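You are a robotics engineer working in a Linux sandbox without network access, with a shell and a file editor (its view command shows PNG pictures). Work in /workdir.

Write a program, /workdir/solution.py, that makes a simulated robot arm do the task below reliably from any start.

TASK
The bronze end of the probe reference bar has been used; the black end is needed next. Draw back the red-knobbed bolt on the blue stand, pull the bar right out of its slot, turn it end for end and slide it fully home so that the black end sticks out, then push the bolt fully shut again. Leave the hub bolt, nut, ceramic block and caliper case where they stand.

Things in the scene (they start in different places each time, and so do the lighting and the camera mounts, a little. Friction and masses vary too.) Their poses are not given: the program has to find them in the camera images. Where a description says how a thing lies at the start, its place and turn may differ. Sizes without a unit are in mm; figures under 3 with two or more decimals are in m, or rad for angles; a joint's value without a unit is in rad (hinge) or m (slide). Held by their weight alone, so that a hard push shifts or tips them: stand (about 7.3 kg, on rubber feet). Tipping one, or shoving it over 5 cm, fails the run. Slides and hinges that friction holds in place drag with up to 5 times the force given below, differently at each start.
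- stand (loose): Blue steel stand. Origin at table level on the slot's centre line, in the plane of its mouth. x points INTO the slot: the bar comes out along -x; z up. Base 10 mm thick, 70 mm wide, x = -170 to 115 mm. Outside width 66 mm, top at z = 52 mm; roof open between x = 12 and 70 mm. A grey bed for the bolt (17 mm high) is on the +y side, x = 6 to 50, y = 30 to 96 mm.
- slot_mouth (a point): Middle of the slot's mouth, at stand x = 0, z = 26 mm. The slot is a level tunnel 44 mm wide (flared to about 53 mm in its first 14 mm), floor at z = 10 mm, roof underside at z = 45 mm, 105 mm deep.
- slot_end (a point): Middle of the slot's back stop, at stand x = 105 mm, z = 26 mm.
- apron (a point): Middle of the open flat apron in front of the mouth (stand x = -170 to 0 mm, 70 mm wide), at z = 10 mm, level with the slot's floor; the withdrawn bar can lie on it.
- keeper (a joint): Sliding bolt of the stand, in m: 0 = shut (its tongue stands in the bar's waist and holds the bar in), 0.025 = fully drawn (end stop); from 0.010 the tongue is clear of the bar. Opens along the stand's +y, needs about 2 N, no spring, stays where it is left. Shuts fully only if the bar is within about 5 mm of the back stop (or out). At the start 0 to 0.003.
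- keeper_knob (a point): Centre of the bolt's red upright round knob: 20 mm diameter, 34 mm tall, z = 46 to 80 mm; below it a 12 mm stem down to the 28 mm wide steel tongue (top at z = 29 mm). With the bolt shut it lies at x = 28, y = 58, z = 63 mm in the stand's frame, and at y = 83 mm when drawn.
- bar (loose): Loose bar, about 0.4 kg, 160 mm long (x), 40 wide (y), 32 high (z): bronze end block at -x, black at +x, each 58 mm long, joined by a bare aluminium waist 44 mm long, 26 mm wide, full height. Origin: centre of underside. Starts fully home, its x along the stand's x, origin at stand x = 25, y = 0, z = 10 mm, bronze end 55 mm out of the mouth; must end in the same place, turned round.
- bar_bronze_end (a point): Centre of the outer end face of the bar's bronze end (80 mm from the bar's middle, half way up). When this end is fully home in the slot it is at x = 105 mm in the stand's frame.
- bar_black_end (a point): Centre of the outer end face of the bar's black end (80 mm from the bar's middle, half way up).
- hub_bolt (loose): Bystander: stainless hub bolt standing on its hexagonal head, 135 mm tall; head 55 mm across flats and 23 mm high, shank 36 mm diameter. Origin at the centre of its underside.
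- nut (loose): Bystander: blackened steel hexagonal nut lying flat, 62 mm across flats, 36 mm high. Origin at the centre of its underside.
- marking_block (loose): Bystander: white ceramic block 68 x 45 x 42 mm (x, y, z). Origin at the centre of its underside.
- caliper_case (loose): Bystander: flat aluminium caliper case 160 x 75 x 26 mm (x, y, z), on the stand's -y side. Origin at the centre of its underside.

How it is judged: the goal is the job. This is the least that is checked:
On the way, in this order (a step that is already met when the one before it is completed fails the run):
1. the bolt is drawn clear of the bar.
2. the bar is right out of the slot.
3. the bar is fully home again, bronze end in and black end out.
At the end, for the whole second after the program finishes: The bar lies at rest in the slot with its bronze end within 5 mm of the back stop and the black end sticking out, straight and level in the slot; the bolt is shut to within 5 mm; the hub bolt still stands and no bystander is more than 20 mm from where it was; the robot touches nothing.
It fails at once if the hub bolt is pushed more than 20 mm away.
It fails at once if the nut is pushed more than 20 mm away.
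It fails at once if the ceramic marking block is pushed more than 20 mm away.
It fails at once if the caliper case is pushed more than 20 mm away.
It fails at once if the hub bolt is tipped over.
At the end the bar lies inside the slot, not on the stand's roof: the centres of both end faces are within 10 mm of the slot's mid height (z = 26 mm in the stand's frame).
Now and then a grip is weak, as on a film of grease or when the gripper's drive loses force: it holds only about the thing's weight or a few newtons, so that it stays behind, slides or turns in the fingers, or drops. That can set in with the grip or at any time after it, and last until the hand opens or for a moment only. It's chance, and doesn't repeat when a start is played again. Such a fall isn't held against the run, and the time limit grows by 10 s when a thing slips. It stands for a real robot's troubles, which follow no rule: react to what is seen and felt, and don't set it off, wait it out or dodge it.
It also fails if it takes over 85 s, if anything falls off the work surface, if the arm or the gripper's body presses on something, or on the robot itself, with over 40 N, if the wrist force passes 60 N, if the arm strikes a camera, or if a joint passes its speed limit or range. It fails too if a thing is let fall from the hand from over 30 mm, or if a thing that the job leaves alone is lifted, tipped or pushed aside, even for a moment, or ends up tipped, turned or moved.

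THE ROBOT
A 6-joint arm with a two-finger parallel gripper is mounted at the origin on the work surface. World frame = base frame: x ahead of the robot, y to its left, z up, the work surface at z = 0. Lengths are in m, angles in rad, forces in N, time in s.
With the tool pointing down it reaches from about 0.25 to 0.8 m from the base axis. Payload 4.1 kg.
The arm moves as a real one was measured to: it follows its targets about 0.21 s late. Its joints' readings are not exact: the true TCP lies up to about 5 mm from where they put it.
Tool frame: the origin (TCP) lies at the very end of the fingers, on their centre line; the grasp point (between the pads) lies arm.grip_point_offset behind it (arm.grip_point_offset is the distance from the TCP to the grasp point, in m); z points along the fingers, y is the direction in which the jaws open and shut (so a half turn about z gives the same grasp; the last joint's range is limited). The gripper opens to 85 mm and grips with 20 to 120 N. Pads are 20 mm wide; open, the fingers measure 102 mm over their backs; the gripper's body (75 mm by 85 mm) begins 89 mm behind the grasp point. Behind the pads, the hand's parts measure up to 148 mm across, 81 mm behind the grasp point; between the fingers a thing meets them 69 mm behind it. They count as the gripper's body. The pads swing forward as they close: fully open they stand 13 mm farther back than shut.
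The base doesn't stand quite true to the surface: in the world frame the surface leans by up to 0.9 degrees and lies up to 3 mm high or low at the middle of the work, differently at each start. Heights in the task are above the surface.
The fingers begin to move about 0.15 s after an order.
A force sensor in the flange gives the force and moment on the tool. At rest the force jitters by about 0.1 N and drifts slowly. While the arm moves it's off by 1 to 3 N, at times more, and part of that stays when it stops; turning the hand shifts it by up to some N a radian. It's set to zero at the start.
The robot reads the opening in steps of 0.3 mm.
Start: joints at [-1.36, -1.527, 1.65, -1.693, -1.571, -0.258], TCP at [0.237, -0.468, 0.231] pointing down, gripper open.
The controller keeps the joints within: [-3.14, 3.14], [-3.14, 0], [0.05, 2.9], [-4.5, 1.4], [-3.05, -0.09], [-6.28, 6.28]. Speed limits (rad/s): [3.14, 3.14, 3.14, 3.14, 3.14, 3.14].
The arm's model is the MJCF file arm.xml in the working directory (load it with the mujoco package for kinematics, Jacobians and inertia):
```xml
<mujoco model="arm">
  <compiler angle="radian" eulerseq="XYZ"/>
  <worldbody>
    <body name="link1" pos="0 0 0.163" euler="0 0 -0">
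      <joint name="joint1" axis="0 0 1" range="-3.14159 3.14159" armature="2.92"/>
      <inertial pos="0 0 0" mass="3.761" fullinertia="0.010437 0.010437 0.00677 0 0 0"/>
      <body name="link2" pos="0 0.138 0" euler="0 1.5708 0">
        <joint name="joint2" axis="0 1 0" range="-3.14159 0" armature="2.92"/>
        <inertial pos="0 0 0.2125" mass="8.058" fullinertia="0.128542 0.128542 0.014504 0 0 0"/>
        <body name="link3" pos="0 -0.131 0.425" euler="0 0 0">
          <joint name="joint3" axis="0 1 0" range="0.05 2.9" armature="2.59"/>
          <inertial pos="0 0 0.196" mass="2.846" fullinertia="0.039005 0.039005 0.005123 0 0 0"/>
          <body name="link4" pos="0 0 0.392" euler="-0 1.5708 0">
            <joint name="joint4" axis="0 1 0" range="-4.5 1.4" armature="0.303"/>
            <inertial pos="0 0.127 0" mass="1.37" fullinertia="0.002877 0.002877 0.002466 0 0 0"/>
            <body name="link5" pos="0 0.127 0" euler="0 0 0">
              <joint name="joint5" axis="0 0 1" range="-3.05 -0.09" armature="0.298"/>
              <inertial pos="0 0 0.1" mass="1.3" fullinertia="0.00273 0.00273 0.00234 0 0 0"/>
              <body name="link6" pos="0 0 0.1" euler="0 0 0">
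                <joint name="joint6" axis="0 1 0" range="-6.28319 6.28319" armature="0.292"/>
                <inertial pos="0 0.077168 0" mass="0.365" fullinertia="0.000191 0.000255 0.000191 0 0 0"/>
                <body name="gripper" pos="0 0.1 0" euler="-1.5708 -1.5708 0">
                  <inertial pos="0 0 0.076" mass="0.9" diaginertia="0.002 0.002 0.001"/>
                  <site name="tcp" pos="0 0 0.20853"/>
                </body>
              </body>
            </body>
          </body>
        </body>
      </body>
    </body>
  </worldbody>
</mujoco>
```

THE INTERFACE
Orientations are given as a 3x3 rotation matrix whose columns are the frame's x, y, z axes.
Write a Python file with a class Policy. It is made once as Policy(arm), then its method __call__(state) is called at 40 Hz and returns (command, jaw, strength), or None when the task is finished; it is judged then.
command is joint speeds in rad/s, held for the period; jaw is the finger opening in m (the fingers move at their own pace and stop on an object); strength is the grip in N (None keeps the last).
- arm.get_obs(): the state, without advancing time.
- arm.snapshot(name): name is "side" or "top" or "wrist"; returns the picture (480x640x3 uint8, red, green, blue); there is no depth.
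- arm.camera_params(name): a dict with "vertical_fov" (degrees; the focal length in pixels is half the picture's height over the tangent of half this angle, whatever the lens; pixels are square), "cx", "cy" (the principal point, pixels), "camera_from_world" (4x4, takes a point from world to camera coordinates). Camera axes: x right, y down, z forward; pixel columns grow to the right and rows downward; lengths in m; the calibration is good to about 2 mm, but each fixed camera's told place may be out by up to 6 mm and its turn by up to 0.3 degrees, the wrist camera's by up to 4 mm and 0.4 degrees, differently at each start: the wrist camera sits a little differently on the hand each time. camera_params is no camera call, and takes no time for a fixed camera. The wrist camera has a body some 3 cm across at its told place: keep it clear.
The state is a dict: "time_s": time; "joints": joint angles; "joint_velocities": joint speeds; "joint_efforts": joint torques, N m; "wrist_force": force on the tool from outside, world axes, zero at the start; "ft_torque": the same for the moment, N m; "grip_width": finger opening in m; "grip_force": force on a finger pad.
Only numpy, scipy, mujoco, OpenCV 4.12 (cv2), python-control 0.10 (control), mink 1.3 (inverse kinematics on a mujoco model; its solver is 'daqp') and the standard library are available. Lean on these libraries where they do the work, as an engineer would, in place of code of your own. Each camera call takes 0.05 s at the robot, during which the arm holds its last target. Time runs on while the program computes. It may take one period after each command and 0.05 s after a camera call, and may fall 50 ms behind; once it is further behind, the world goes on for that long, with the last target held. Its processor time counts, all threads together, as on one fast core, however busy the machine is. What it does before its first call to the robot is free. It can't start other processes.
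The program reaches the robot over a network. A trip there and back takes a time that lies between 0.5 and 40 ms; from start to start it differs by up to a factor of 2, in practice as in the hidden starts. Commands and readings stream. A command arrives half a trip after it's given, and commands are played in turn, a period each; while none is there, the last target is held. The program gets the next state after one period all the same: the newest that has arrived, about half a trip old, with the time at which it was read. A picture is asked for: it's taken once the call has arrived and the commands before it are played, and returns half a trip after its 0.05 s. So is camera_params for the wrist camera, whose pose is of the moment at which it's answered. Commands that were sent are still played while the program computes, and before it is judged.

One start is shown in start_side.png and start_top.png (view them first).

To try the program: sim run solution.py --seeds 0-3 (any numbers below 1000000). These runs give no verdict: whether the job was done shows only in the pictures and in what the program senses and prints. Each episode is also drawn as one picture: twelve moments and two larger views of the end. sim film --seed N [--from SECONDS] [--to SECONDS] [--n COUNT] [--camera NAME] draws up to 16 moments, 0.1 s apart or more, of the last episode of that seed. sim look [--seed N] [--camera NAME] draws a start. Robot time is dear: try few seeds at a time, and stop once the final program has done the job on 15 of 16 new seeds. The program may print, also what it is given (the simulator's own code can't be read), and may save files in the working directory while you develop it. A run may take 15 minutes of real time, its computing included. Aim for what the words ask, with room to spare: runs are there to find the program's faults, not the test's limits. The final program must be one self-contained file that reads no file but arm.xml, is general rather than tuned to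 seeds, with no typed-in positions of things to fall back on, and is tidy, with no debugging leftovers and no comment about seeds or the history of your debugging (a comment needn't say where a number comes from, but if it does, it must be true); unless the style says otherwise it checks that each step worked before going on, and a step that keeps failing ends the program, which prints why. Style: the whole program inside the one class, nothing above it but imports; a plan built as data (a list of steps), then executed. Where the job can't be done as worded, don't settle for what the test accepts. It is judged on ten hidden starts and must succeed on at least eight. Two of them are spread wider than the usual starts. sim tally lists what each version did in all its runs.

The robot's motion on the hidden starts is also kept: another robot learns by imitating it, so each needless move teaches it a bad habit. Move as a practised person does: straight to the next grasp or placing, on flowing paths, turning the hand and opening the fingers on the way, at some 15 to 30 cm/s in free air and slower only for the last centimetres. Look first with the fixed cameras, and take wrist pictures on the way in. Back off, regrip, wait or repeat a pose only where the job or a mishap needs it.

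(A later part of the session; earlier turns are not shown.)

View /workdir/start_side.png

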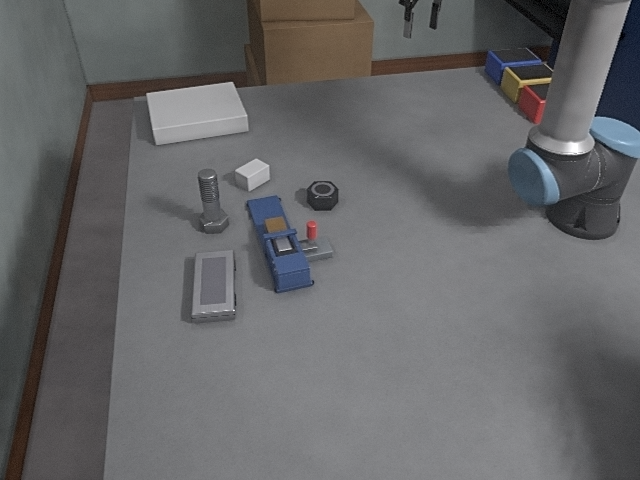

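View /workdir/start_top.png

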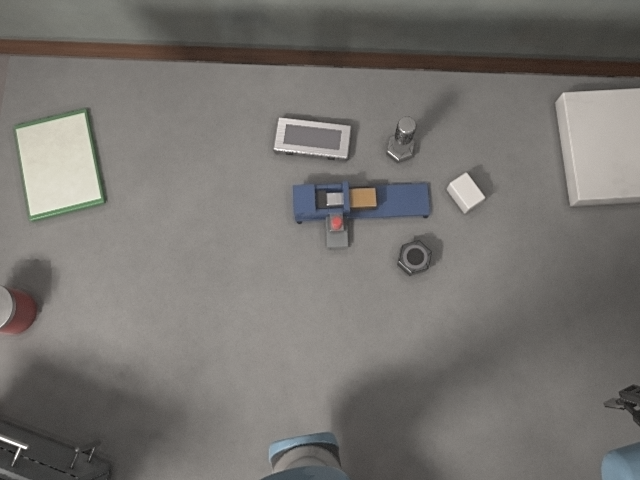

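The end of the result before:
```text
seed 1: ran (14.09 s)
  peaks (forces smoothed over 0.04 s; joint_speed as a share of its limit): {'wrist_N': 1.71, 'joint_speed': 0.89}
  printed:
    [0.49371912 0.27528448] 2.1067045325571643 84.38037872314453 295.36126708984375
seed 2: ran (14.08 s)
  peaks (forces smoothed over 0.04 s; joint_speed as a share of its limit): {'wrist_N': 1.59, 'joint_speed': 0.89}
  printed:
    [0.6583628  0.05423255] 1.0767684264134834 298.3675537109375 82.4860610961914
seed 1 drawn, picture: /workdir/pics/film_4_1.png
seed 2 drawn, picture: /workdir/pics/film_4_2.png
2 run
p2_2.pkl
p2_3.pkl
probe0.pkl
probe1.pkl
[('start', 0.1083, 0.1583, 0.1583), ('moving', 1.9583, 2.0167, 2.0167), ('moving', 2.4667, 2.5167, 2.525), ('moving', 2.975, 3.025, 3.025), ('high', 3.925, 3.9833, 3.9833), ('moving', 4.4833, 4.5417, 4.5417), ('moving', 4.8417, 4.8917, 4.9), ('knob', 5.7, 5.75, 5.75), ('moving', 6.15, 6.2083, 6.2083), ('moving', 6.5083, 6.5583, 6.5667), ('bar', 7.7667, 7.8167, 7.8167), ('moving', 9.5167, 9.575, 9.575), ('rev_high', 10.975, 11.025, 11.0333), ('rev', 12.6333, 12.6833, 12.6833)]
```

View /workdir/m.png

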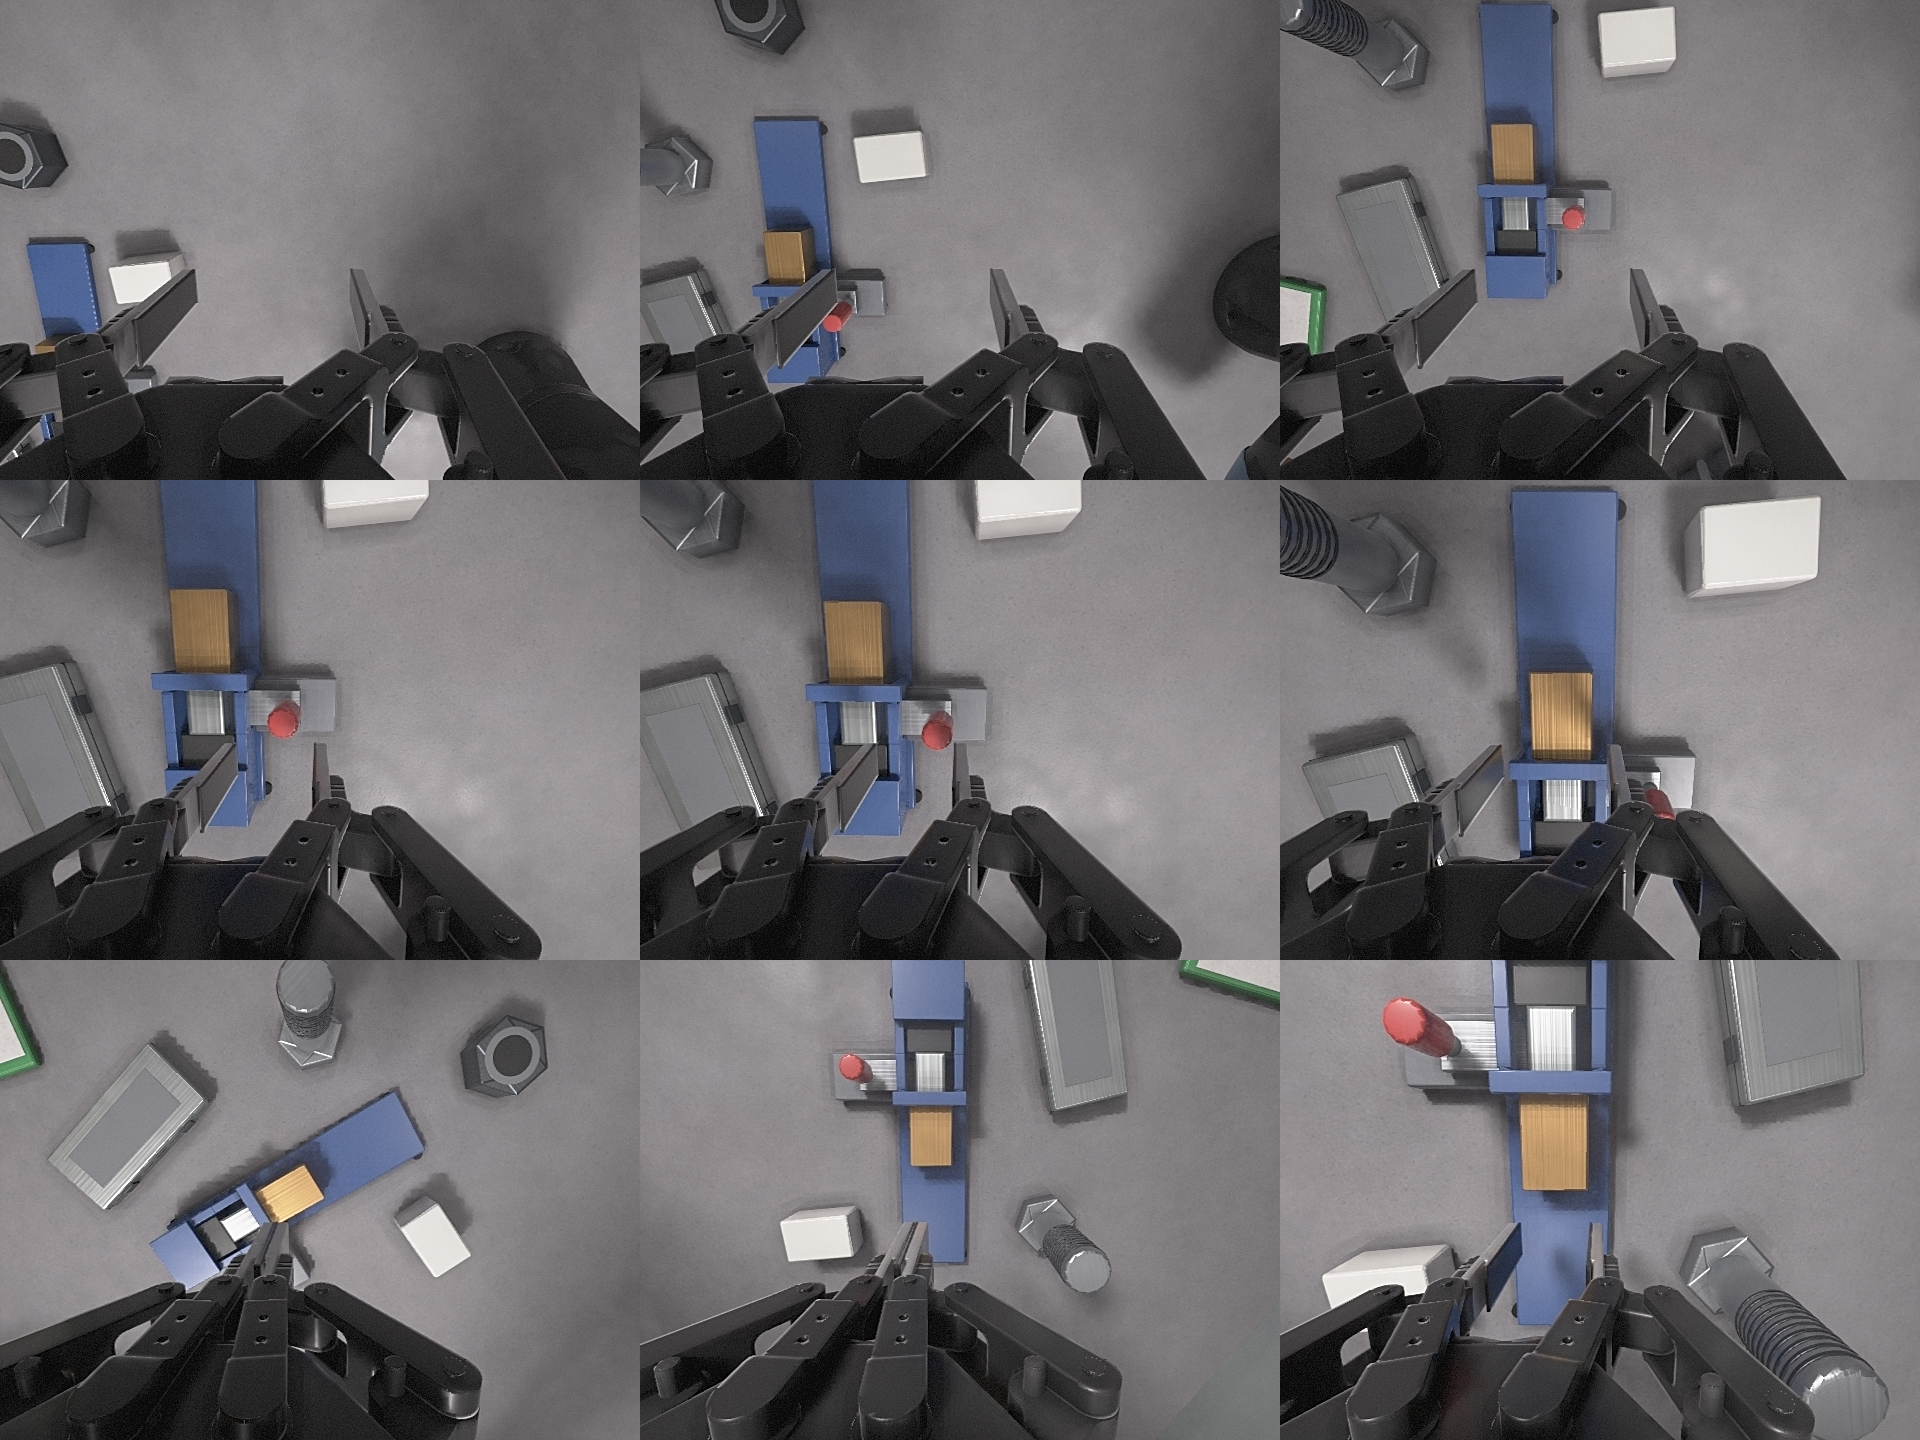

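```bash
cd /workdir; python - <<'E'
import pickle,cv2,numpy as np
np.set_printoptions(precision=4,suppress=True,linewidth=150)
d=pickle.load(open('/workdir/data/p2_2.pkl','rb'))
P=[p for p in d['pics'] if p['n']=='wrist']
z=lambda im,x,y,w,h,k:cv2.resize(im[y:y+h,x:x+w,::-1],None,fx=k,fy=k,interpolation=cv2.INTER_CUBIC)
cv2.imwrite('m.png',np.vstack([np.hstack([z(P[7]['im'],130,150,240,200,4),z(P[13]['im'],130,0,240,200,4)]),np.hstack([z(P[0]['im'],140,220,240,160,4),z(P[13]['im'],130,220,240,160,4)])]))
L=d['log']; t=np.array([s['time_s'] for s,_ in L]); q=np.array([s['joints'] for s,_ in L]); qc=np.array([c for _,c in L])
print(q[-1]-qc[-1], q[-8:].std(0), L[-1][0]['joint_velocities'])
for i in range(0,len(L),4): print(i,round(t[i],3),round(L[i][0]['grip_width'],4),L[i][0]['wrist_force'].round(1),L[i][0]['ft_torque'].round(2),(qc[i]-q[i])[[0,1,5]])
E
```

View /workdir/m.png

```text
[-0.     -0.0001 -0.0001  0.0001 -0.     -0.    ] [0.     0.0001 0.0001 0.0002 0.     0.    ] [ 0.0001  0.0002  0.0012 -0.0006 -0.0003 -0.0005]
0 0.0 0.0854 [0. 0. 0.] [0.01 0.   0.  ] [0. 0. 0.]
4 0.258 0.0854 [-0.1  0.1 -0.1] [0. 0. 0.] [ 0.0002 -0.0005  0.0002]
8 0.358 0.0851 [ 0.2 -0.   0. ] [-0.01  0.   -0.  ] [ 0.0017 -0.0035  0.0015]
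12 0.458 0.0851 [-0.3 -0.3 -0.1] [-0.03  0.   -0.  ] [ 0.005  -0.01    0.0045]
16 0.558 0.0851 [ 0.1 -0.2  0.5] [-0.04  0.01  0.  ] [ 0.0102 -0.02    0.0092]
20 0.658 0.0851 [ 0.3 -0.4 -0.3] [-0.06  0.01  0.01] [ 0.0174 -0.0328  0.0156]
24 0.758 0.0851 [-0.3 -0.2 -0.8] [-0.07  0.02  0.01] [ 0.0264 -0.0473  0.0239]
28 0.858 0.0851 [-0.7 -0.6 -0.4] [-0.08  0.02 -0.  ] [ 0.0375 -0.0625  0.0341]
32 0.958 0.0851 [ 0.4 -0.7 -0.5] [-0.07  0.03  0.  ] [ 0.0509 -0.0772  0.0466]
36 1.058 0.0851 [-0.9 -1.2  0.4] [-0.08  0.02  0.  ] [ 0.0671 -0.0902  0.062 ]
40 1.158 0.0851 [-0.9 -1.2 -0.9] [-0.08  0.02 -0.  ] [ 0.0867 -0.1001  0.0807]
44 1.258 0.0851 [-0.   0.1 -0.1] [-0.07  0.02  0.  ] [ 0.1102 -0.1055  0.1035]
48 1.358 0.0851 [ 0.3 -0.4  0.5] [-0.06  0.02 -0.  ] [ 0.138  -0.1045  0.1306]
52 1.458 0.0851 [ 0.5  0.7 -0.7] [-0.05  0.02 -0.  ] [ 0.1695 -0.0957  0.1615]
56 1.558 0.0851 [-0.4 -0.2  0.2] [-0.04  0.01 -0.  ] [ 0.203  -0.0779  0.1946]
60 1.658 0.0851 [-0.3  1.  -0.8] [-0.02  0.   -0.  ] [ 0.2348 -0.0514  0.2261]
64 1.758 0.0851 [-0.8 -0.4  0. ] [-0.01 -0.    0.  ] [ 0.2597 -0.0186  0.2509]
68 1.858 0.0851 [-0.1  0.6  2.3] [0. 0. 0.] [0.273  0.0166 0.2643]
72 1.958 0.0851 [ 0.2  0.2 -0.3] [0.01 0.   0.  ] [0.2723 0.0492 0.2639]
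76 2.117 0.0851 [-0.4  0.4 -0.4] [0.   0.02 0.  ] [0.2046 0.065  0.1992]
80 2.217 0.0851 [ 0.8 -0.3 -0.7] [-0.05  0.03  0.01] [0.2092 0.0879 0.2028]
84 2.317 0.0851 [1.  0.4 0.5] [-0. -0. -0.] [0.1946 0.0997 0.188 ]
88 2.417 0.0851 [ 0.3 -0.6  0.7] [ 0.03 -0.01  0.  ] [0.1696 0.1017 0.1637]
92 2.575 0.0851 [ 0.7  2.3 -0.4] [ 0.2  -0.05  0.  ] [0.1011 0.0707 0.0978]
96 2.675 0.0851 [0.6 0.1 0.6] [0.01 0.01 0.01] [0.0929 0.0726 0.0896]
100 2.775 0.0851 [-0.2  0.3  0.8] [ 0.02 -0.01 -0.  ] [0.0793 0.0671 0.0761]
104 2.875 0.0851 [ 0.2  1.  -0.2] [ 0.05 -0.02  0.  ] [0.0621 0.0557 0.0595]
108 2.975 0.0851 [-0.4  0.6 -0.3] [ 0.06 -0.01  0.01] [0.0448 0.0419 0.0429]
112 3.125 0.0851 [0.4 0.3 0.2] [ 0.04 -0.01  0.02] [0.0219 0.0213 0.0211]
116 3.225 0.0851 [ 0.8  0.4 -0.3] [ 0.03 -0.01  0.  ] [0.0134 0.0133 0.013 ]
120 3.325 0.0851 [0.  0.5 0. ] [ 0.02 -0.02  0.01] [0.0066 0.0067 0.0065]
124 3.425 0.0851 [0.4 0.5 0.1] [ 0.02 -0.   -0.  ] [0.0028 0.0028 0.0028]
128 3.525 0.0851 [0.2 0.2 0. ] [ 0.   -0.    0.01] [0.0011 0.0011 0.0012]
132 3.625 0.0851 [ 0.5  0.2 -0.2] [ 0.   -0.    0.01] [0.0004 0.0005 0.0005]
136 3.725 0.0851 [ 0.5  0.3 -0.2] [ 0.   -0.    0.01] [0.0002 0.0002 0.0002]
140 3.825 0.0851 [ 0.4  0.3 -0.4] [ 0.   -0.    0.02] [0.0001 0.0001 0.0001]
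144 3.925 0.0851 [ 0.4  0.2 -0.1] [ 0.   -0.01  0.01] [0. 0. 0.]
148 4.083 0.0851 [ 0.3  0.3 -0.1] [ 0.   -0.    0.01] [-0.      0.0005  0.    ]
152 4.183 0.079 [ 0.4  0.2 -0.1] [ 0.   -0.01  0.01] [-0.      0.0031  0.    ]
156 4.283 0.0641 [0.2 0.5 0.1] [-0.   -0.    0.01] [-0.      0.0082  0.    ]
160 4.383 0.0492 [0.2 0.6 0.8] [-0.01  0.    0.01] [-0.      0.0151  0.    ]
164 4.483 0.0451 [0.3 0.4 0.9] [-0.01  0.01  0.01] [-0.      0.0222  0.    ]
168 4.642 0.0451 [0.8 0.  0.7] [-0.01 -0.    0.01] [-0.     0.023  0.   ]
172 4.742 0.0451 [1.  0.3 0.5] [-0.   -0.    0.01] [-0.      0.0271  0.    ]
176 4.842 0.0451 [0.6 0.4 0.2] [-0.02 -0.01  0.01] [-0.      0.0249  0.    ]
180 5.0 0.0451 [-0.2 -0.2  0.3] [-0.01 -0.   -0.  ] [0.     0.0128 0.    ]
184 5.1 0.0451 [ 0.4  0.8 -0.2] [-0.   -0.01  0.01] [0.     0.0072 0.    ]
188 5.2 0.0451 [0.3 0.5 0.1] [-0.01 -0.01  0.01] [0.     0.0031 0.    ]
192 5.3 0.0451 [0.3 0.3 0.2] [ 0.   -0.01  0.01] [0.     0.0013 0.    ]
196 5.4 0.0451 [0.2 0.2 0.3] [-0.01  0.    0.  ] [0.     0.0005 0.    ]
200 5.5 0.0451 [0.3 0.2 0.4] [-0.01  0.    0.01] [-0.      0.0002  0.    ]
204 5.6 0.0451 [0.1 0.4 0.4] [-0.01 -0.02  0.01] [-0.      0.0001  0.    ]
208 5.7 0.0451 [0.3 0.3 0.4] [-0.    0.    0.01] [-0.  0.  0.]
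212 5.85 0.0451 [0.1 0.4 0.5] [-0.01 -0.    0.01] [-0.0012  0.0021 -0.0012]
216 5.95 0.0451 [-0.5  0.6  0.2] [ 0.01  0.04 -0.  ] [-0.0072  0.0127 -0.0072]
220 6.05 0.0451 [-0.2  0.3  0.4] [0.01 0.08 0.01] [-0.0167  0.0299 -0.0166]
224 6.15 0.0451 [-0.6  0.7 -0.1] [0.02 0.08 0.01] [-0.0249  0.0466 -0.0246]
228 6.308 0.0451 [-0.2  0.3 -0.2] [0.   0.05 0.  ] [-0.0229  0.0456 -0.0229]
232 6.408 0.0451 [0.1 0.8 0.5] [ 0.01  0.02 -0.  ] [-0.0227  0.0474 -0.0226]
236 6.508 0.0451 [ 0.8 -0.   0. ] [-0.01 -0.06  0.01] [-0.0168  0.0361 -0.0168]
240 6.667 0.0451 [0.2 0.1 0.6] [-0.02 -0.06  0.  ] [-0.0058  0.0128 -0.006 ]
244 6.767 0.0451 [0.3 0.  0.3] [-0.02 -0.03 -0.01] [-0.0025  0.0075 -0.0026]
248 6.867 0.0508 [0.4 0.7 0.4] [-0.   -0.01  0.01] [-0.001   0.0121 -0.0011]
252 6.967 0.06 [0.2 0.5 1.2] [-0.01 -0.01  0.  ] [-0.0004  0.0196 -0.0004]
256 7.067 0.06 [ 0.5 -0.2  0.3] [-0.01 -0.01 -0.  ] [-0.0002  0.0202 -0.0002]
260 7.167 0.06 [ 0.   0.7 -0.4] [-0.   -0.    0.01] [-0.0001  0.0126 -0.0001]
264 7.267 0.06 [ 0.3 -0.1 -0.1] [-0.01 -0.01  0.  ] [-0.      0.0056 -0.    ]
268 7.367 0.06 [-0.   0.1  0.4] [-0.01 -0.01  0.  ] [-0.      0.0023 -0.    ]
272 7.467 0.06 [0.2 0.1 0.5] [-0.02 -0.   -0.  ] [-0.      0.0009 -0.    ]
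276 7.567 0.06 [-0.2  0.3  0.3] [-0.   -0.01 -0.  ] [-0.      0.0004  0.    ]
280 7.667 0.06 [0.2 0.2 0.3] [-0.01 -0.   -0.  ] [-0.      0.0001  0.    ]
284 7.767 0.06 [0.2 0.3 0.4] [-0.01  0.   -0.  ] [-0.      0.0001  0.    ]
288 7.917 0.06 [0.  0.2 0.3] [-0.01 -0.01  0.01] [-0.     -0.0032  0.    ]
292 8.017 0.06 [ 0.3  0.4 -0.1] [-0.   -0.    0.01] [ 0.     -0.0181  0.    ]
296 8.117 0.06 [ 0.2  0.5 -1.1] [ 0.  0. -0.] [ 0.     -0.0376  0.    ]
300 8.217 0.06 [ 0.4  0.9 -2.3] [0.01 0.01 0.  ] [ 0.     -0.0483  0.    ]
304 8.317 0.06 [-0.2  0.1 -0.6] [-0.   -0.    0.01] [ 0.     -0.0448  0.    ]
308 8.417 0.06 [0.5 0.3 1.1] [ 0.01 -0.    0.01] [-0.     -0.0314  0.    ]
312 8.517 0.06 [-0.3  0.5  0.8] [ 0.01 -0.    0.01] [-0.     -0.0163  0.    ]
316 8.617 0.06 [0.2 0.8 0.1] [ 0.01 -0.    0.  ] [-0.0002 -0.0069 -0.0037]
320 8.717 0.0539 [ 0.1  0.3 -0.3] [ 0.   -0.01  0.01] [-0.0011 -0.0026 -0.0261]
324 8.817 0.039 [0.2 0.1 0. ] [0.01 0.   0.  ] [-0.0029 -0.0008 -0.0734]
328 8.917 0.0241 [-0.4  0.7 -0.4] [ 0.02  0.01 -0.  ] [-0.0057  0.0002 -0.1425]
332 9.017 0.0092 [ 0.4  0.3 -0.7] [0.02 0.   0.  ] [-0.009   0.0008 -0.2258]
336 9.117 0.0 [0.4 1.  0.2] [0.01 0.   0.  ] [-0.0125  0.0014 -0.3147]
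340 9.217 0.0 [1.1 1.7 0.5] [0.02 0.01 0.02] [-0.0159  0.002  -0.4012]
344 9.317 0.0 [ 1.3  2.3 -0.2] [ 0.01 -0.    0.04] [-0.0188  0.0026 -0.4783]
348 9.417 0.0 [ 1.   3.3 -0.3] [0.03 0.   0.06] [-0.0211  0.0033 -0.5402]
352 9.517 0.0 [ 0.9  4.  -0. ] [ 0.02 -0.    0.07] [-0.0227  0.0038 -0.5826]
356 9.675 0.0 [ 1.4  5.2 -0.4] [0.03 0.01 0.09] [-0.0188  0.0035 -0.4884]
360 9.775 0.0 [-0.1  5.4  0.6] [0.03 0.01 0.09] [-0.0209  0.0043 -0.5441]
364 9.875 0.0 [-0.1  6.2  0.7] [0.03 0.02 0.09] [-0.021   0.0046 -0.5487]
368 9.975 0.0 [-1.5  6.9 -0.3] [0.03 0.01 0.1 ] [-0.0195  0.0046 -0.5144]
372 10.075 0.0 [-1.2  6.7  0.2] [0.02 0.   0.08] [-0.0171  0.0042 -0.4534]
376 10.175 0.0 [-2.5  7.3  0.6] [ 0.02 -0.    0.08] [-0.014   0.0036 -0.3749]
380 10.275 0.0 [-3.1  5.6  0.4] [0.02 0.01 0.07] [-0.0107  0.0029 -0.2872]
384 10.375 0.0 [-3.5  6.2  0.2] [0.02 0.01 0.06] [-0.0073  0.002  -0.1988]
388 10.475 0.0 [-3.7  6.1 -0.1] [0.02 0.   0.06] [-0.0044  0.0012 -0.119 ]
392 10.575 0.0 [-4.4  6.  -0.4] [0.01 0.01 0.05] [-0.0021  0.0006 -0.0586]
396 10.675 0.0 [-4.7  5.8 -0.1] [0.01 0.02 0.05] [-0.0009  0.0003 -0.0253]
400 10.775 0.0 [-4.6  5.9 -0.1] [0.03 0.02 0.05] [-0.0004  0.0001 -0.0104]
404 10.875 0.0 [-4.4  6.1  0. ] [0.03 0.02 0.04] [-0.0001  0.     -0.0042]
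408 10.975 0.0 [-4.2  6.   0.3] [0.03 0.02 0.04] [-0.0001  0.     -0.0017]
412 11.133 0.0 [-4.4  6.1  0.2] [0.03 0.02 0.04] [-0.      0.0006 -0.0004]
416 11.233 0.0061 [-4.5  5.8  0.3] [0.02 0.02 0.05] [-0.      0.0041 -0.0001]
420 11.333 0.021 [-4.6  6.3  0.8] [0.02 0.03 0.05] [-0.      0.0111 -0.0001]
424 11.433 0.0359 [-5.   5.4  0.5] [0.03 0.03 0.05] [-0.      0.0207 -0.    ]
428 11.533 0.04 [-4.5  5.   0.9] [0.03 0.02 0.05] [-0.      0.0308 -0.    ]
432 11.633 0.04 [-5.2  5.6  0.7] [0.03 0.03 0.05] [-0.      0.0388 -0.    ]
436 11.733 0.04 [-4.2  5.3  0.1] [0.02 0.02 0.04] [-0.      0.0414  0.    ]
440 11.833 0.04 [-4.3  5.5  0.8] [0.03 0.02 0.05] [-0.      0.0366 -0.    ]
444 11.933 0.04 [-4.1  5.4  0.2] [0.04 0.02 0.06] [0.     0.0256 0.    ]
448 12.033 0.04 [-3.9  5.4 -0.3] [0.03 0.02 0.04] [0.     0.0134 0.    ]
452 12.133 0.04 [-4.5  5.8 -0.4] [0.03 0.03 0.05] [0.     0.0058 0.    ]
456 12.233 0.04 [-4.7  6.1  0.2] [0.04 0.03 0.05] [0.     0.0023 0.    ]
460 12.333 0.04 [-4.4  5.5  0.4] [0.03 0.02 0.04] [0.     0.0009 0.    ]
464 12.433 0.04 [-4.6  5.5  0.5] [0.04 0.02 0.06] [0.     0.0004 0.    ]
468 12.533 0.04 [-4.6  5.7  0.5] [0.03 0.02 0.05] [-0.      0.0001  0.    ]
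472 12.633 0.04 [-4.6  5.8  0.8] [0.04 0.03 0.05] [0.     0.0001 0.    ]
```

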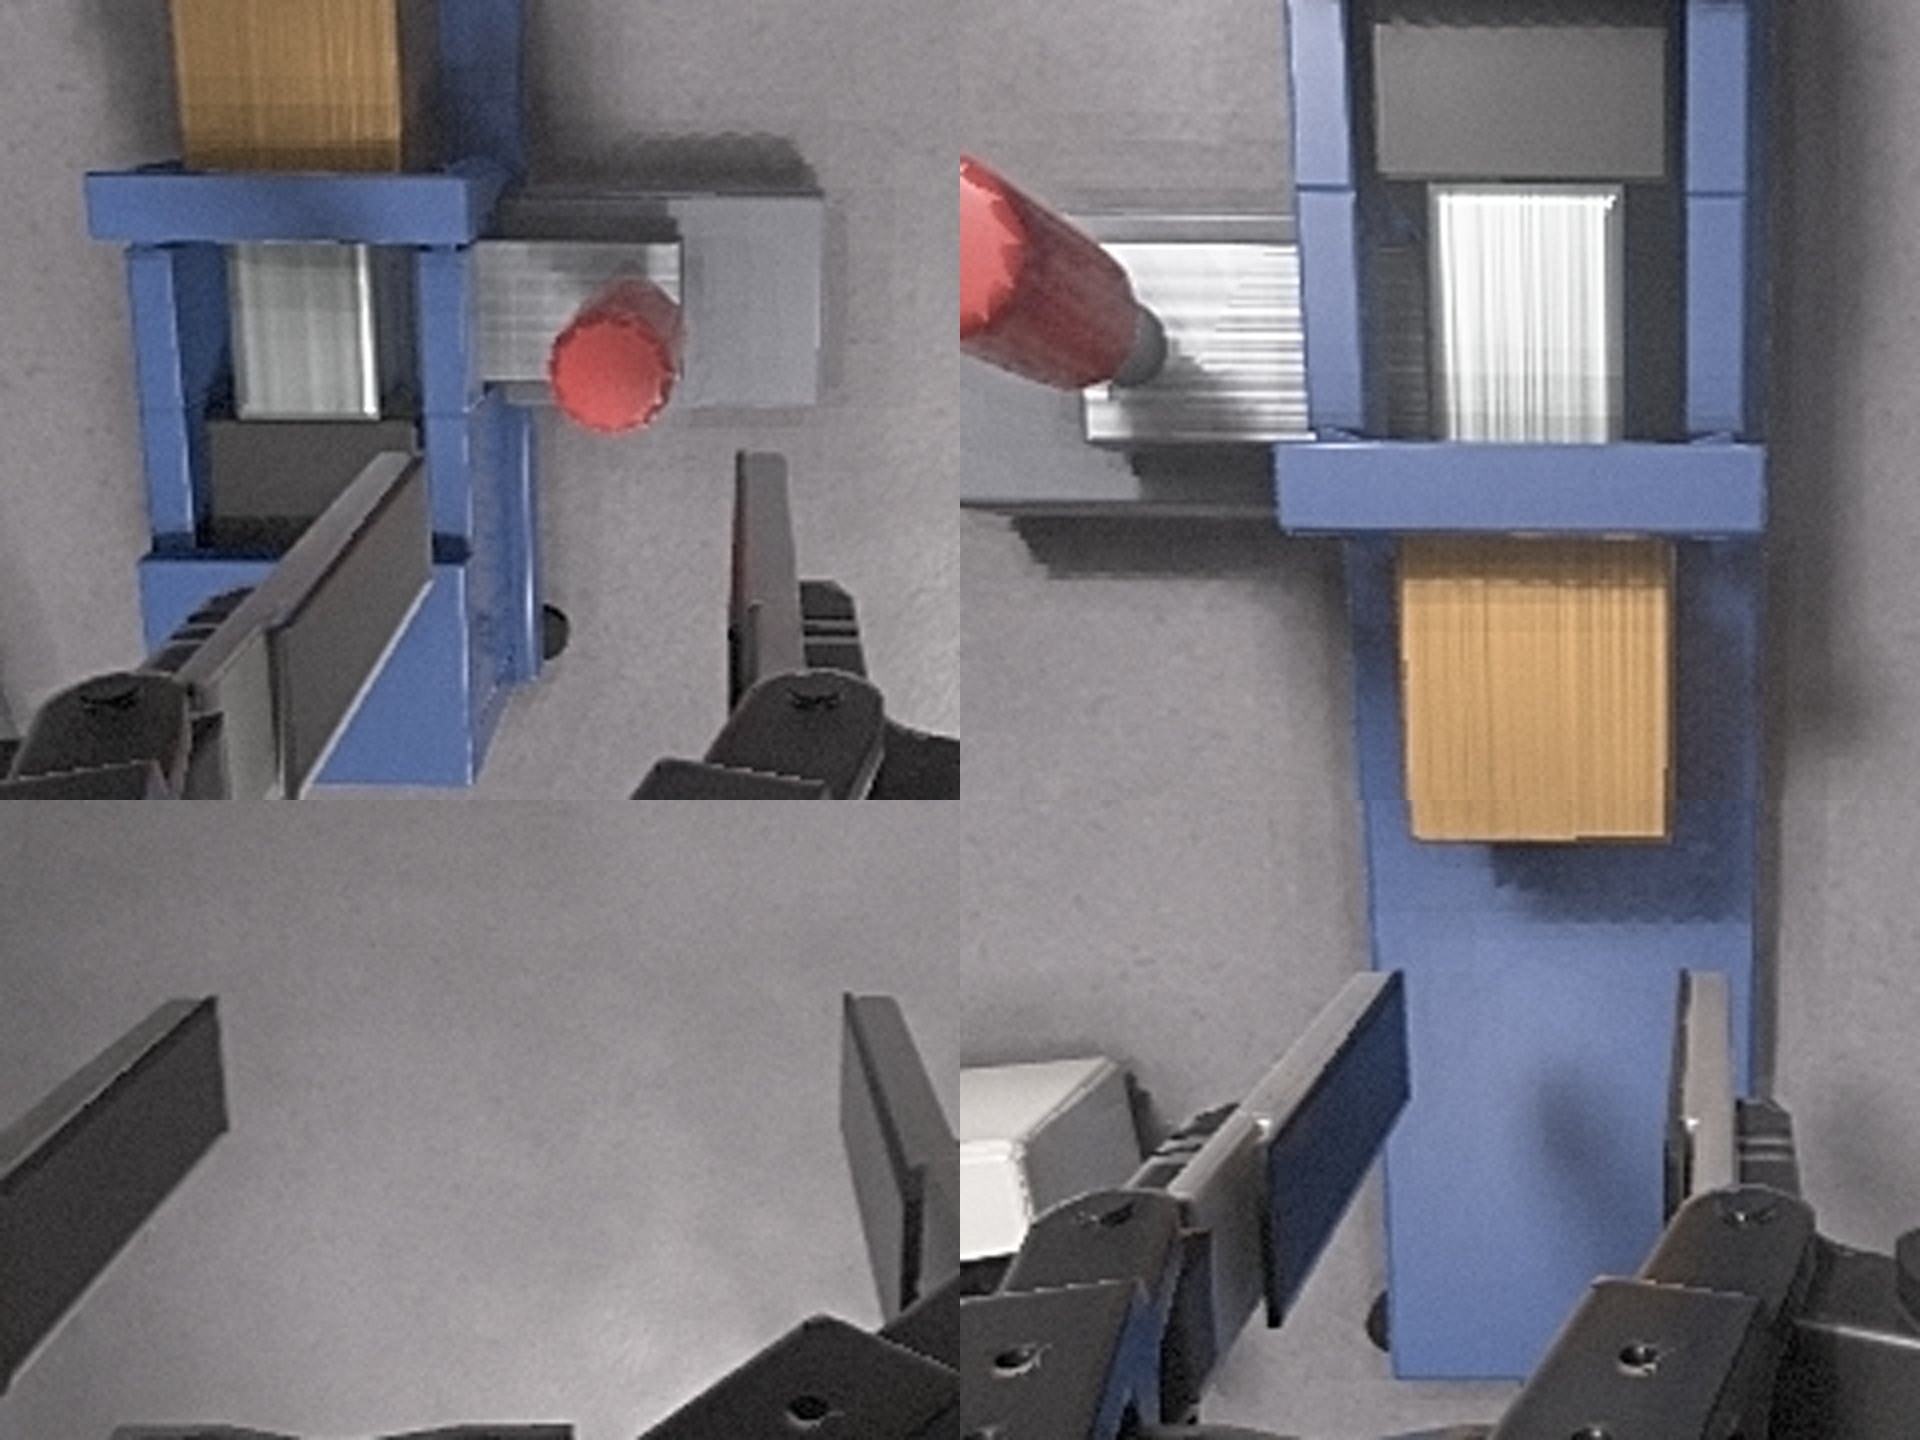

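```bash
cd /workdir; cat > proto.py <<'E'
import pickle,cv2,numpy as np,mujoco,sys,itertools
from scipy.spatial.transform import Rotation as Rot
from scipy.optimize import least_squares
np.set_printoptions(precision=2,suppress=True,linewidth=150)
M=mujoco.MjModel.from_xml_path('arm.xml');D=mujoco.MjData(M)
def fk(q):
    D.qpos[:]=q;mujoco.mj_kinematics(M,D);T=np.eye(4);T[:3,:3]=D.site_xmat[0].reshape(3,3);T[:3,3]=D.site_xpos[0];return T
def X(p):
    T=np.eye(4);T[:3,:3]=Rot.from_rotvec(p[3:6]).as_matrix();T[:3,3]=p[:3];return T
inv=np.linalg.inv
ap=lambda T,P:P@T[:3,:3].T+T[:3,3]
B=np.array([[-170,115,-35,35,0,10,1],[0,12,-33,33,10,52,1],[12,115,22,30,10,45,1],[12,115,-30,-22,10,45,1],[70,115,-30,30,10,52,1],[6,50,30,96,0,17,0],[14,42,13,70,17,29,0],[18,38,48,70,29,80,0],
 [-55,3,-20,20,10,42,-1],[3,47,-13,13,10,42,0],[47,105,-20,20,10,42,0]],float)
lo=B[:,0:6:2]/1e3;hi=B[:,1:6:2]/1e3;col=B[:,6]
def edges(k,step=.005):
    P=[];Tn=[]
    for a in (0,1):
        n=max(int((hi[k,a]-lo[k,a])/step),1);s=lo[k,a]+(np.arange(n)+.5)/n*(hi[k,a]-lo[k,a])
        for u,z in itertools.product((lo,hi),(lo,hi)):
            p=np.zeros((n,3));p[:,a]=s;p[:,1-a]=u[k,1-a];p[:,2]=z[k,2];P.append(p);Tn.append(np.tile(np.eye(3)[a],(n,1)))
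    return np.vstack(P),np.vstack(Tn)
E=[edges(k) for k in (0,1,4)];EP=np.vstack([e[0] for e in E]);ET=np.vstack([e[1] for e in E])
def cast(o,d):
    t0=(lo[None]-o)/d[:,None];t1=(hi[None]-o)/d[:,None]
    a=np.minimum(t0,t1).max(2);b=np.maximum(t0,t1).min(2);a=np.where(a<b,a,np.inf);k=a.argmin(1);t=a.min(1)
    return t,np.where(np.isfinite(t),col[k],0)
MODE=sys.argv[2] if len(sys.argv)>2 else 'ratio'
def chroma(im):
    f=cv2.GaussianBlur(im,(3,3),0).astype(np.float32);f/=np.median(f[:250:8,::8].reshape(-1,3),0)
    return (f[...,2]-f[...,0])/(f[...,2]+f[...,0]+.2) if MODE=='ratio' else (f[...,2]-f[...,0])/2
def proj(K,P): return P[:,:2]/P[:,2:]*K[0]+K[1:]
def measure(ch,K,T,R,rows):
    u=proj(K,ap(T,EP));t=proj(K,ap(T,EP+ET*1e-3))-u;n=t[:,::-1]*[1,-1];n/=np.linalg.norm(n,axis=1)[:,None]
    Ti=inv(T);ray=lambda u:np.c_[(u-K[1:])/K[0],np.ones(len(u))]@Ti[:3,:3].T
    vis=cast(Ti[:3,3],(EP-Ti[:3,3])*1.0000001+1e-9)[0]>.998
    s=cast(Ti[:3,3],ray(u+n*.2))[1]-cast(Ti[:3,3],ray(u-n*.2))[1]
    s2=cast(Ti[:3,3],ray(u+n*3))[1]-cast(Ti[:3,3],ray(u-n*3))[1]
    ok=vis&(s!=0)&(s==s2)&(u[:,0]>R)&(u[:,0]<640-R)&(u[:,1]>R)&(u[:,1]<rows)
    u,n,s,P=u[ok],n[ok],np.sign(s[ok]),EP[ok]
    k=np.arange(-R-2,R+3);g=(u[:,None]+n[:,None]*k[:,None]).astype(np.float32)
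    pr=cv2.remap(ch,g,None,cv2.INTER_LINEAR)*s[:,None];gr=pr[:,2:]-pr[:,:-2];j=gr[:,1:-1].argmax(1)+1;i=np.arange(len(j))
    a,b,c=gr[i,j-1],gr[i,j],gr[i,j+1];off=k[1:-1][j]+np.clip(.5*(a-c)/(a-2*b+c-1e-9),-1,1);ok=b>.04
    return P[ok],n[ok],(u+n*off[:,None])[ok]
d=pickle.load(open(sys.argv[1],'rb'));W=[p for p in d['pics'] if p['n']=='wrist']
Kof=lambda p:np.array([240/np.tan(np.radians(p['vertical_fov']/2)),p['cx'],p['cy']])
K=Kof(W[0]['p']);C=inv(fk(W[0]['o']['joints']))@inv(W[0]['p']['camera_from_world'])
S0=X(np.r_[d['o'],0,0,0,d['yaw']]);V=[p for p in W if p['tag'] not in('start','moving')]
x=np.zeros(13)
def Tof(x,p,dt=0): return inv(fk(p['o']['joints']+dt*p['o']['joint_velocities'])@C@X(x[6:12]))@S0@X(x[:6])
def pj(x,P):
    v=P[:,:2]/P[:,2:];return v*(1+x[12]*(v**2).sum(1)[:,None])*K[0]+K[1:]
for k1 in (1e-6,1):
  for R in (16,6,3):
    ms=[measure(chroma(p['im']),K,Tof(x,p),R,250) for p in V]
    def res(x): return np.concatenate([((pj(x,ap(Tof(x,p),P))-u)*n).sum(1) for p,(P,n,u) in zip(V,ms)]+[x/[.01,.01,.005,.01,.01,.03,.003,.003,.003,.005,.005,.005,k1]])
    r=least_squares(res,x,loss='soft_l1',f_scale=.5,x_scale=.001);x=r.x
  print(x*1e3,np.median(abs(r.fun)),len(r.fun))
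  if k1<1: x0=x.copy()
out=[]
for p,(P,n,u) in zip(V,ms):
    im=cv2.resize(p['im'][:320,:,::-1],None,fx=1.5,fy=1.5);e=((pj(x,ap(Tof(x,p),P))-u)*n).sum(1)
    for a,b,c in zip(u,n,e): cv2.line(im,tuple(((a+.5)*1.5).astype(int).tolist()),tuple(((a+.5+b*c*10)*1.5).astype(int).tolist()),(0,255,255))
    out.append(im)
cv2.imwrite('m.png',np.vstack([np.hstack(out[:2]),np.hstack(out[2:4]),np.hstack([out[4],out[4]])]))
for p in W[2:]:
    if p['tag']!='moving':continue
    dt=-.025
    for R in (16,6,3):
        P,n,u=measure(chroma(p['im']),K,Tof(x0,p,dt),R,250)
        r=least_squares(lambda t:((pj(x0,ap(Tof(x0,p,t[0]),P))-u)*n).sum(1),[dt],loss='soft_l1');dt=r.x[0]
    print('dt',round(dt,4),np.median(abs(r.fun)).round(2),np.linalg.norm(p['o']['joint_velocities']).round(2),round(p['o']['time_s']-p['t0'],4))
# pad corners seen through the fitted mount
for sy in(-1,1):
    print(pj(x0,ap(inv(C@X(x0[6:12])),np.array([[.01,sy*.0427,-.013],[-.01,sy*.0427,-.013],[.01,sy*.0427,-.0505],[-.01,sy*.0427,-.0505]]))).ravel())
E
for f in 3 2; do for m in lin ratio; do python proto.py data/p2_$f.pkl $m; done; done
```

View /workdir/m.png

```text
[ -9.26   2.94  -5.66   9.3  -16.53 -27.1   -0.07   0.32  -0.9   -5.48  -7.72  14.54  -0.  ] 0.36814659425612356 337
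[-12.56   2.99  -5.12   6.23 -12.82 -27.37  -0.07  -2.43  -1.68  -5.02  -7.52  14.69 -10.12] 0.3647973899027378 355
dt -0.0585 1.81 1.2 0.05
dt -0.0564 0.55 0.45 0.05
dt -0.0499 0.47 0.4 0.05
dt -0.0643 0.47 0.35 0.05
dt -0.0486 0.4 0.28 0.05
dt -0.0563 0.12 0.24 0.0583
dt -0.0384 1.2 2.78 0.05
[202.79 264.1  206.12 297.72 173.96 289.98 178.94 330.87]
[356.92 261.94 356.56 295.74 366.1  287.41 365.38 328.57]
[-12.64   3.53  -4.48  12.25 -16.29 -16.48  -0.45  -2.22  -1.58  -1.83  -5.77   6.45  -0.  ] 0.42122761078194515 385
[-12.79   3.43  -4.13   6.33 -11.83 -17.55  -0.57  -3.01  -1.6   -6.06  -5.58   7.58 -17.43] 0.39146755398186706 385
dt -0.0542 1.64 1.2 0.05
dt -0.0526 0.54 0.45 0.05
dt -0.0501 0.41 0.4 0.05
dt -0.0611 0.41 0.35 0.05
dt -0.0491 0.43 0.28 0.05
dt -0.0568 0.15 0.24 0.0583
dt -0.054 0.31 2.78 0.05
[202.94 268.87 205.92 302.35 174.22 295.54 178.75 336.23]
[356.63 267.95 356.   301.54 365.71 294.49 364.66 335.35]
[-17.81   1.29  -3.93  24.9  -11.8  -21.45   2.38  -0.63  -1.15  -1.05  -1.45  15.7   -0.  ] 0.46373470536040456 338
[-18.62   1.08  -3.53  23.43  -2.46 -29.26   2.85   0.2   -0.8   -0.38  -4.84  25.05 -19.99] 0.41576548611164255 326
dt -0.0644 1.49 1.24 0.05
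dt -0.0577 0.84 0.43 0.05
dt -0.06 0.48 0.43 0.0584
dt -0.0602 0.42 0.39 0.05
dt -0.0528 0.57 0.38 0.0583
dt -0.053 0.19 0.33 0.05
dt -0.0466 0.4 2.75 0.0583
[196.2  267.54 199.63 301.19 166.2  293.96 171.32 334.9 ]
[350.4  265.13 350.2  298.86 358.49 290.98 358.01 332.05]
[-17.97   1.08  -2.89   7.74  -9.36 -20.01   2.18  -0.61  -0.99   0.1   -1.26  12.52  -0.  ] 0.34053214113519636 384
[-18.41   0.82  -2.13   2.23  -5.71 -26.17   2.42   0.43  -0.54   2.14  -3.68  20.63 -22.95] 0.24872522026194863 370
dt -0.0595 1.5 1.24 0.05
dt -0.0559 0.67 0.43 0.05
dt -0.0551 0.34 0.43 0.0584
dt -0.0606 0.33 0.39 0.05
dt -0.0526 0.46 0.38 0.0583
dt -0.0513 0.17 0.33 0.05
dt -0.0517 0.53 2.75 0.0583
[196.28 267.54 199.59 301.24 166.21 293.9  171.18 334.92]
[350.64 265.61 350.33 299.38 358.76 291.51 358.14 332.65]
```

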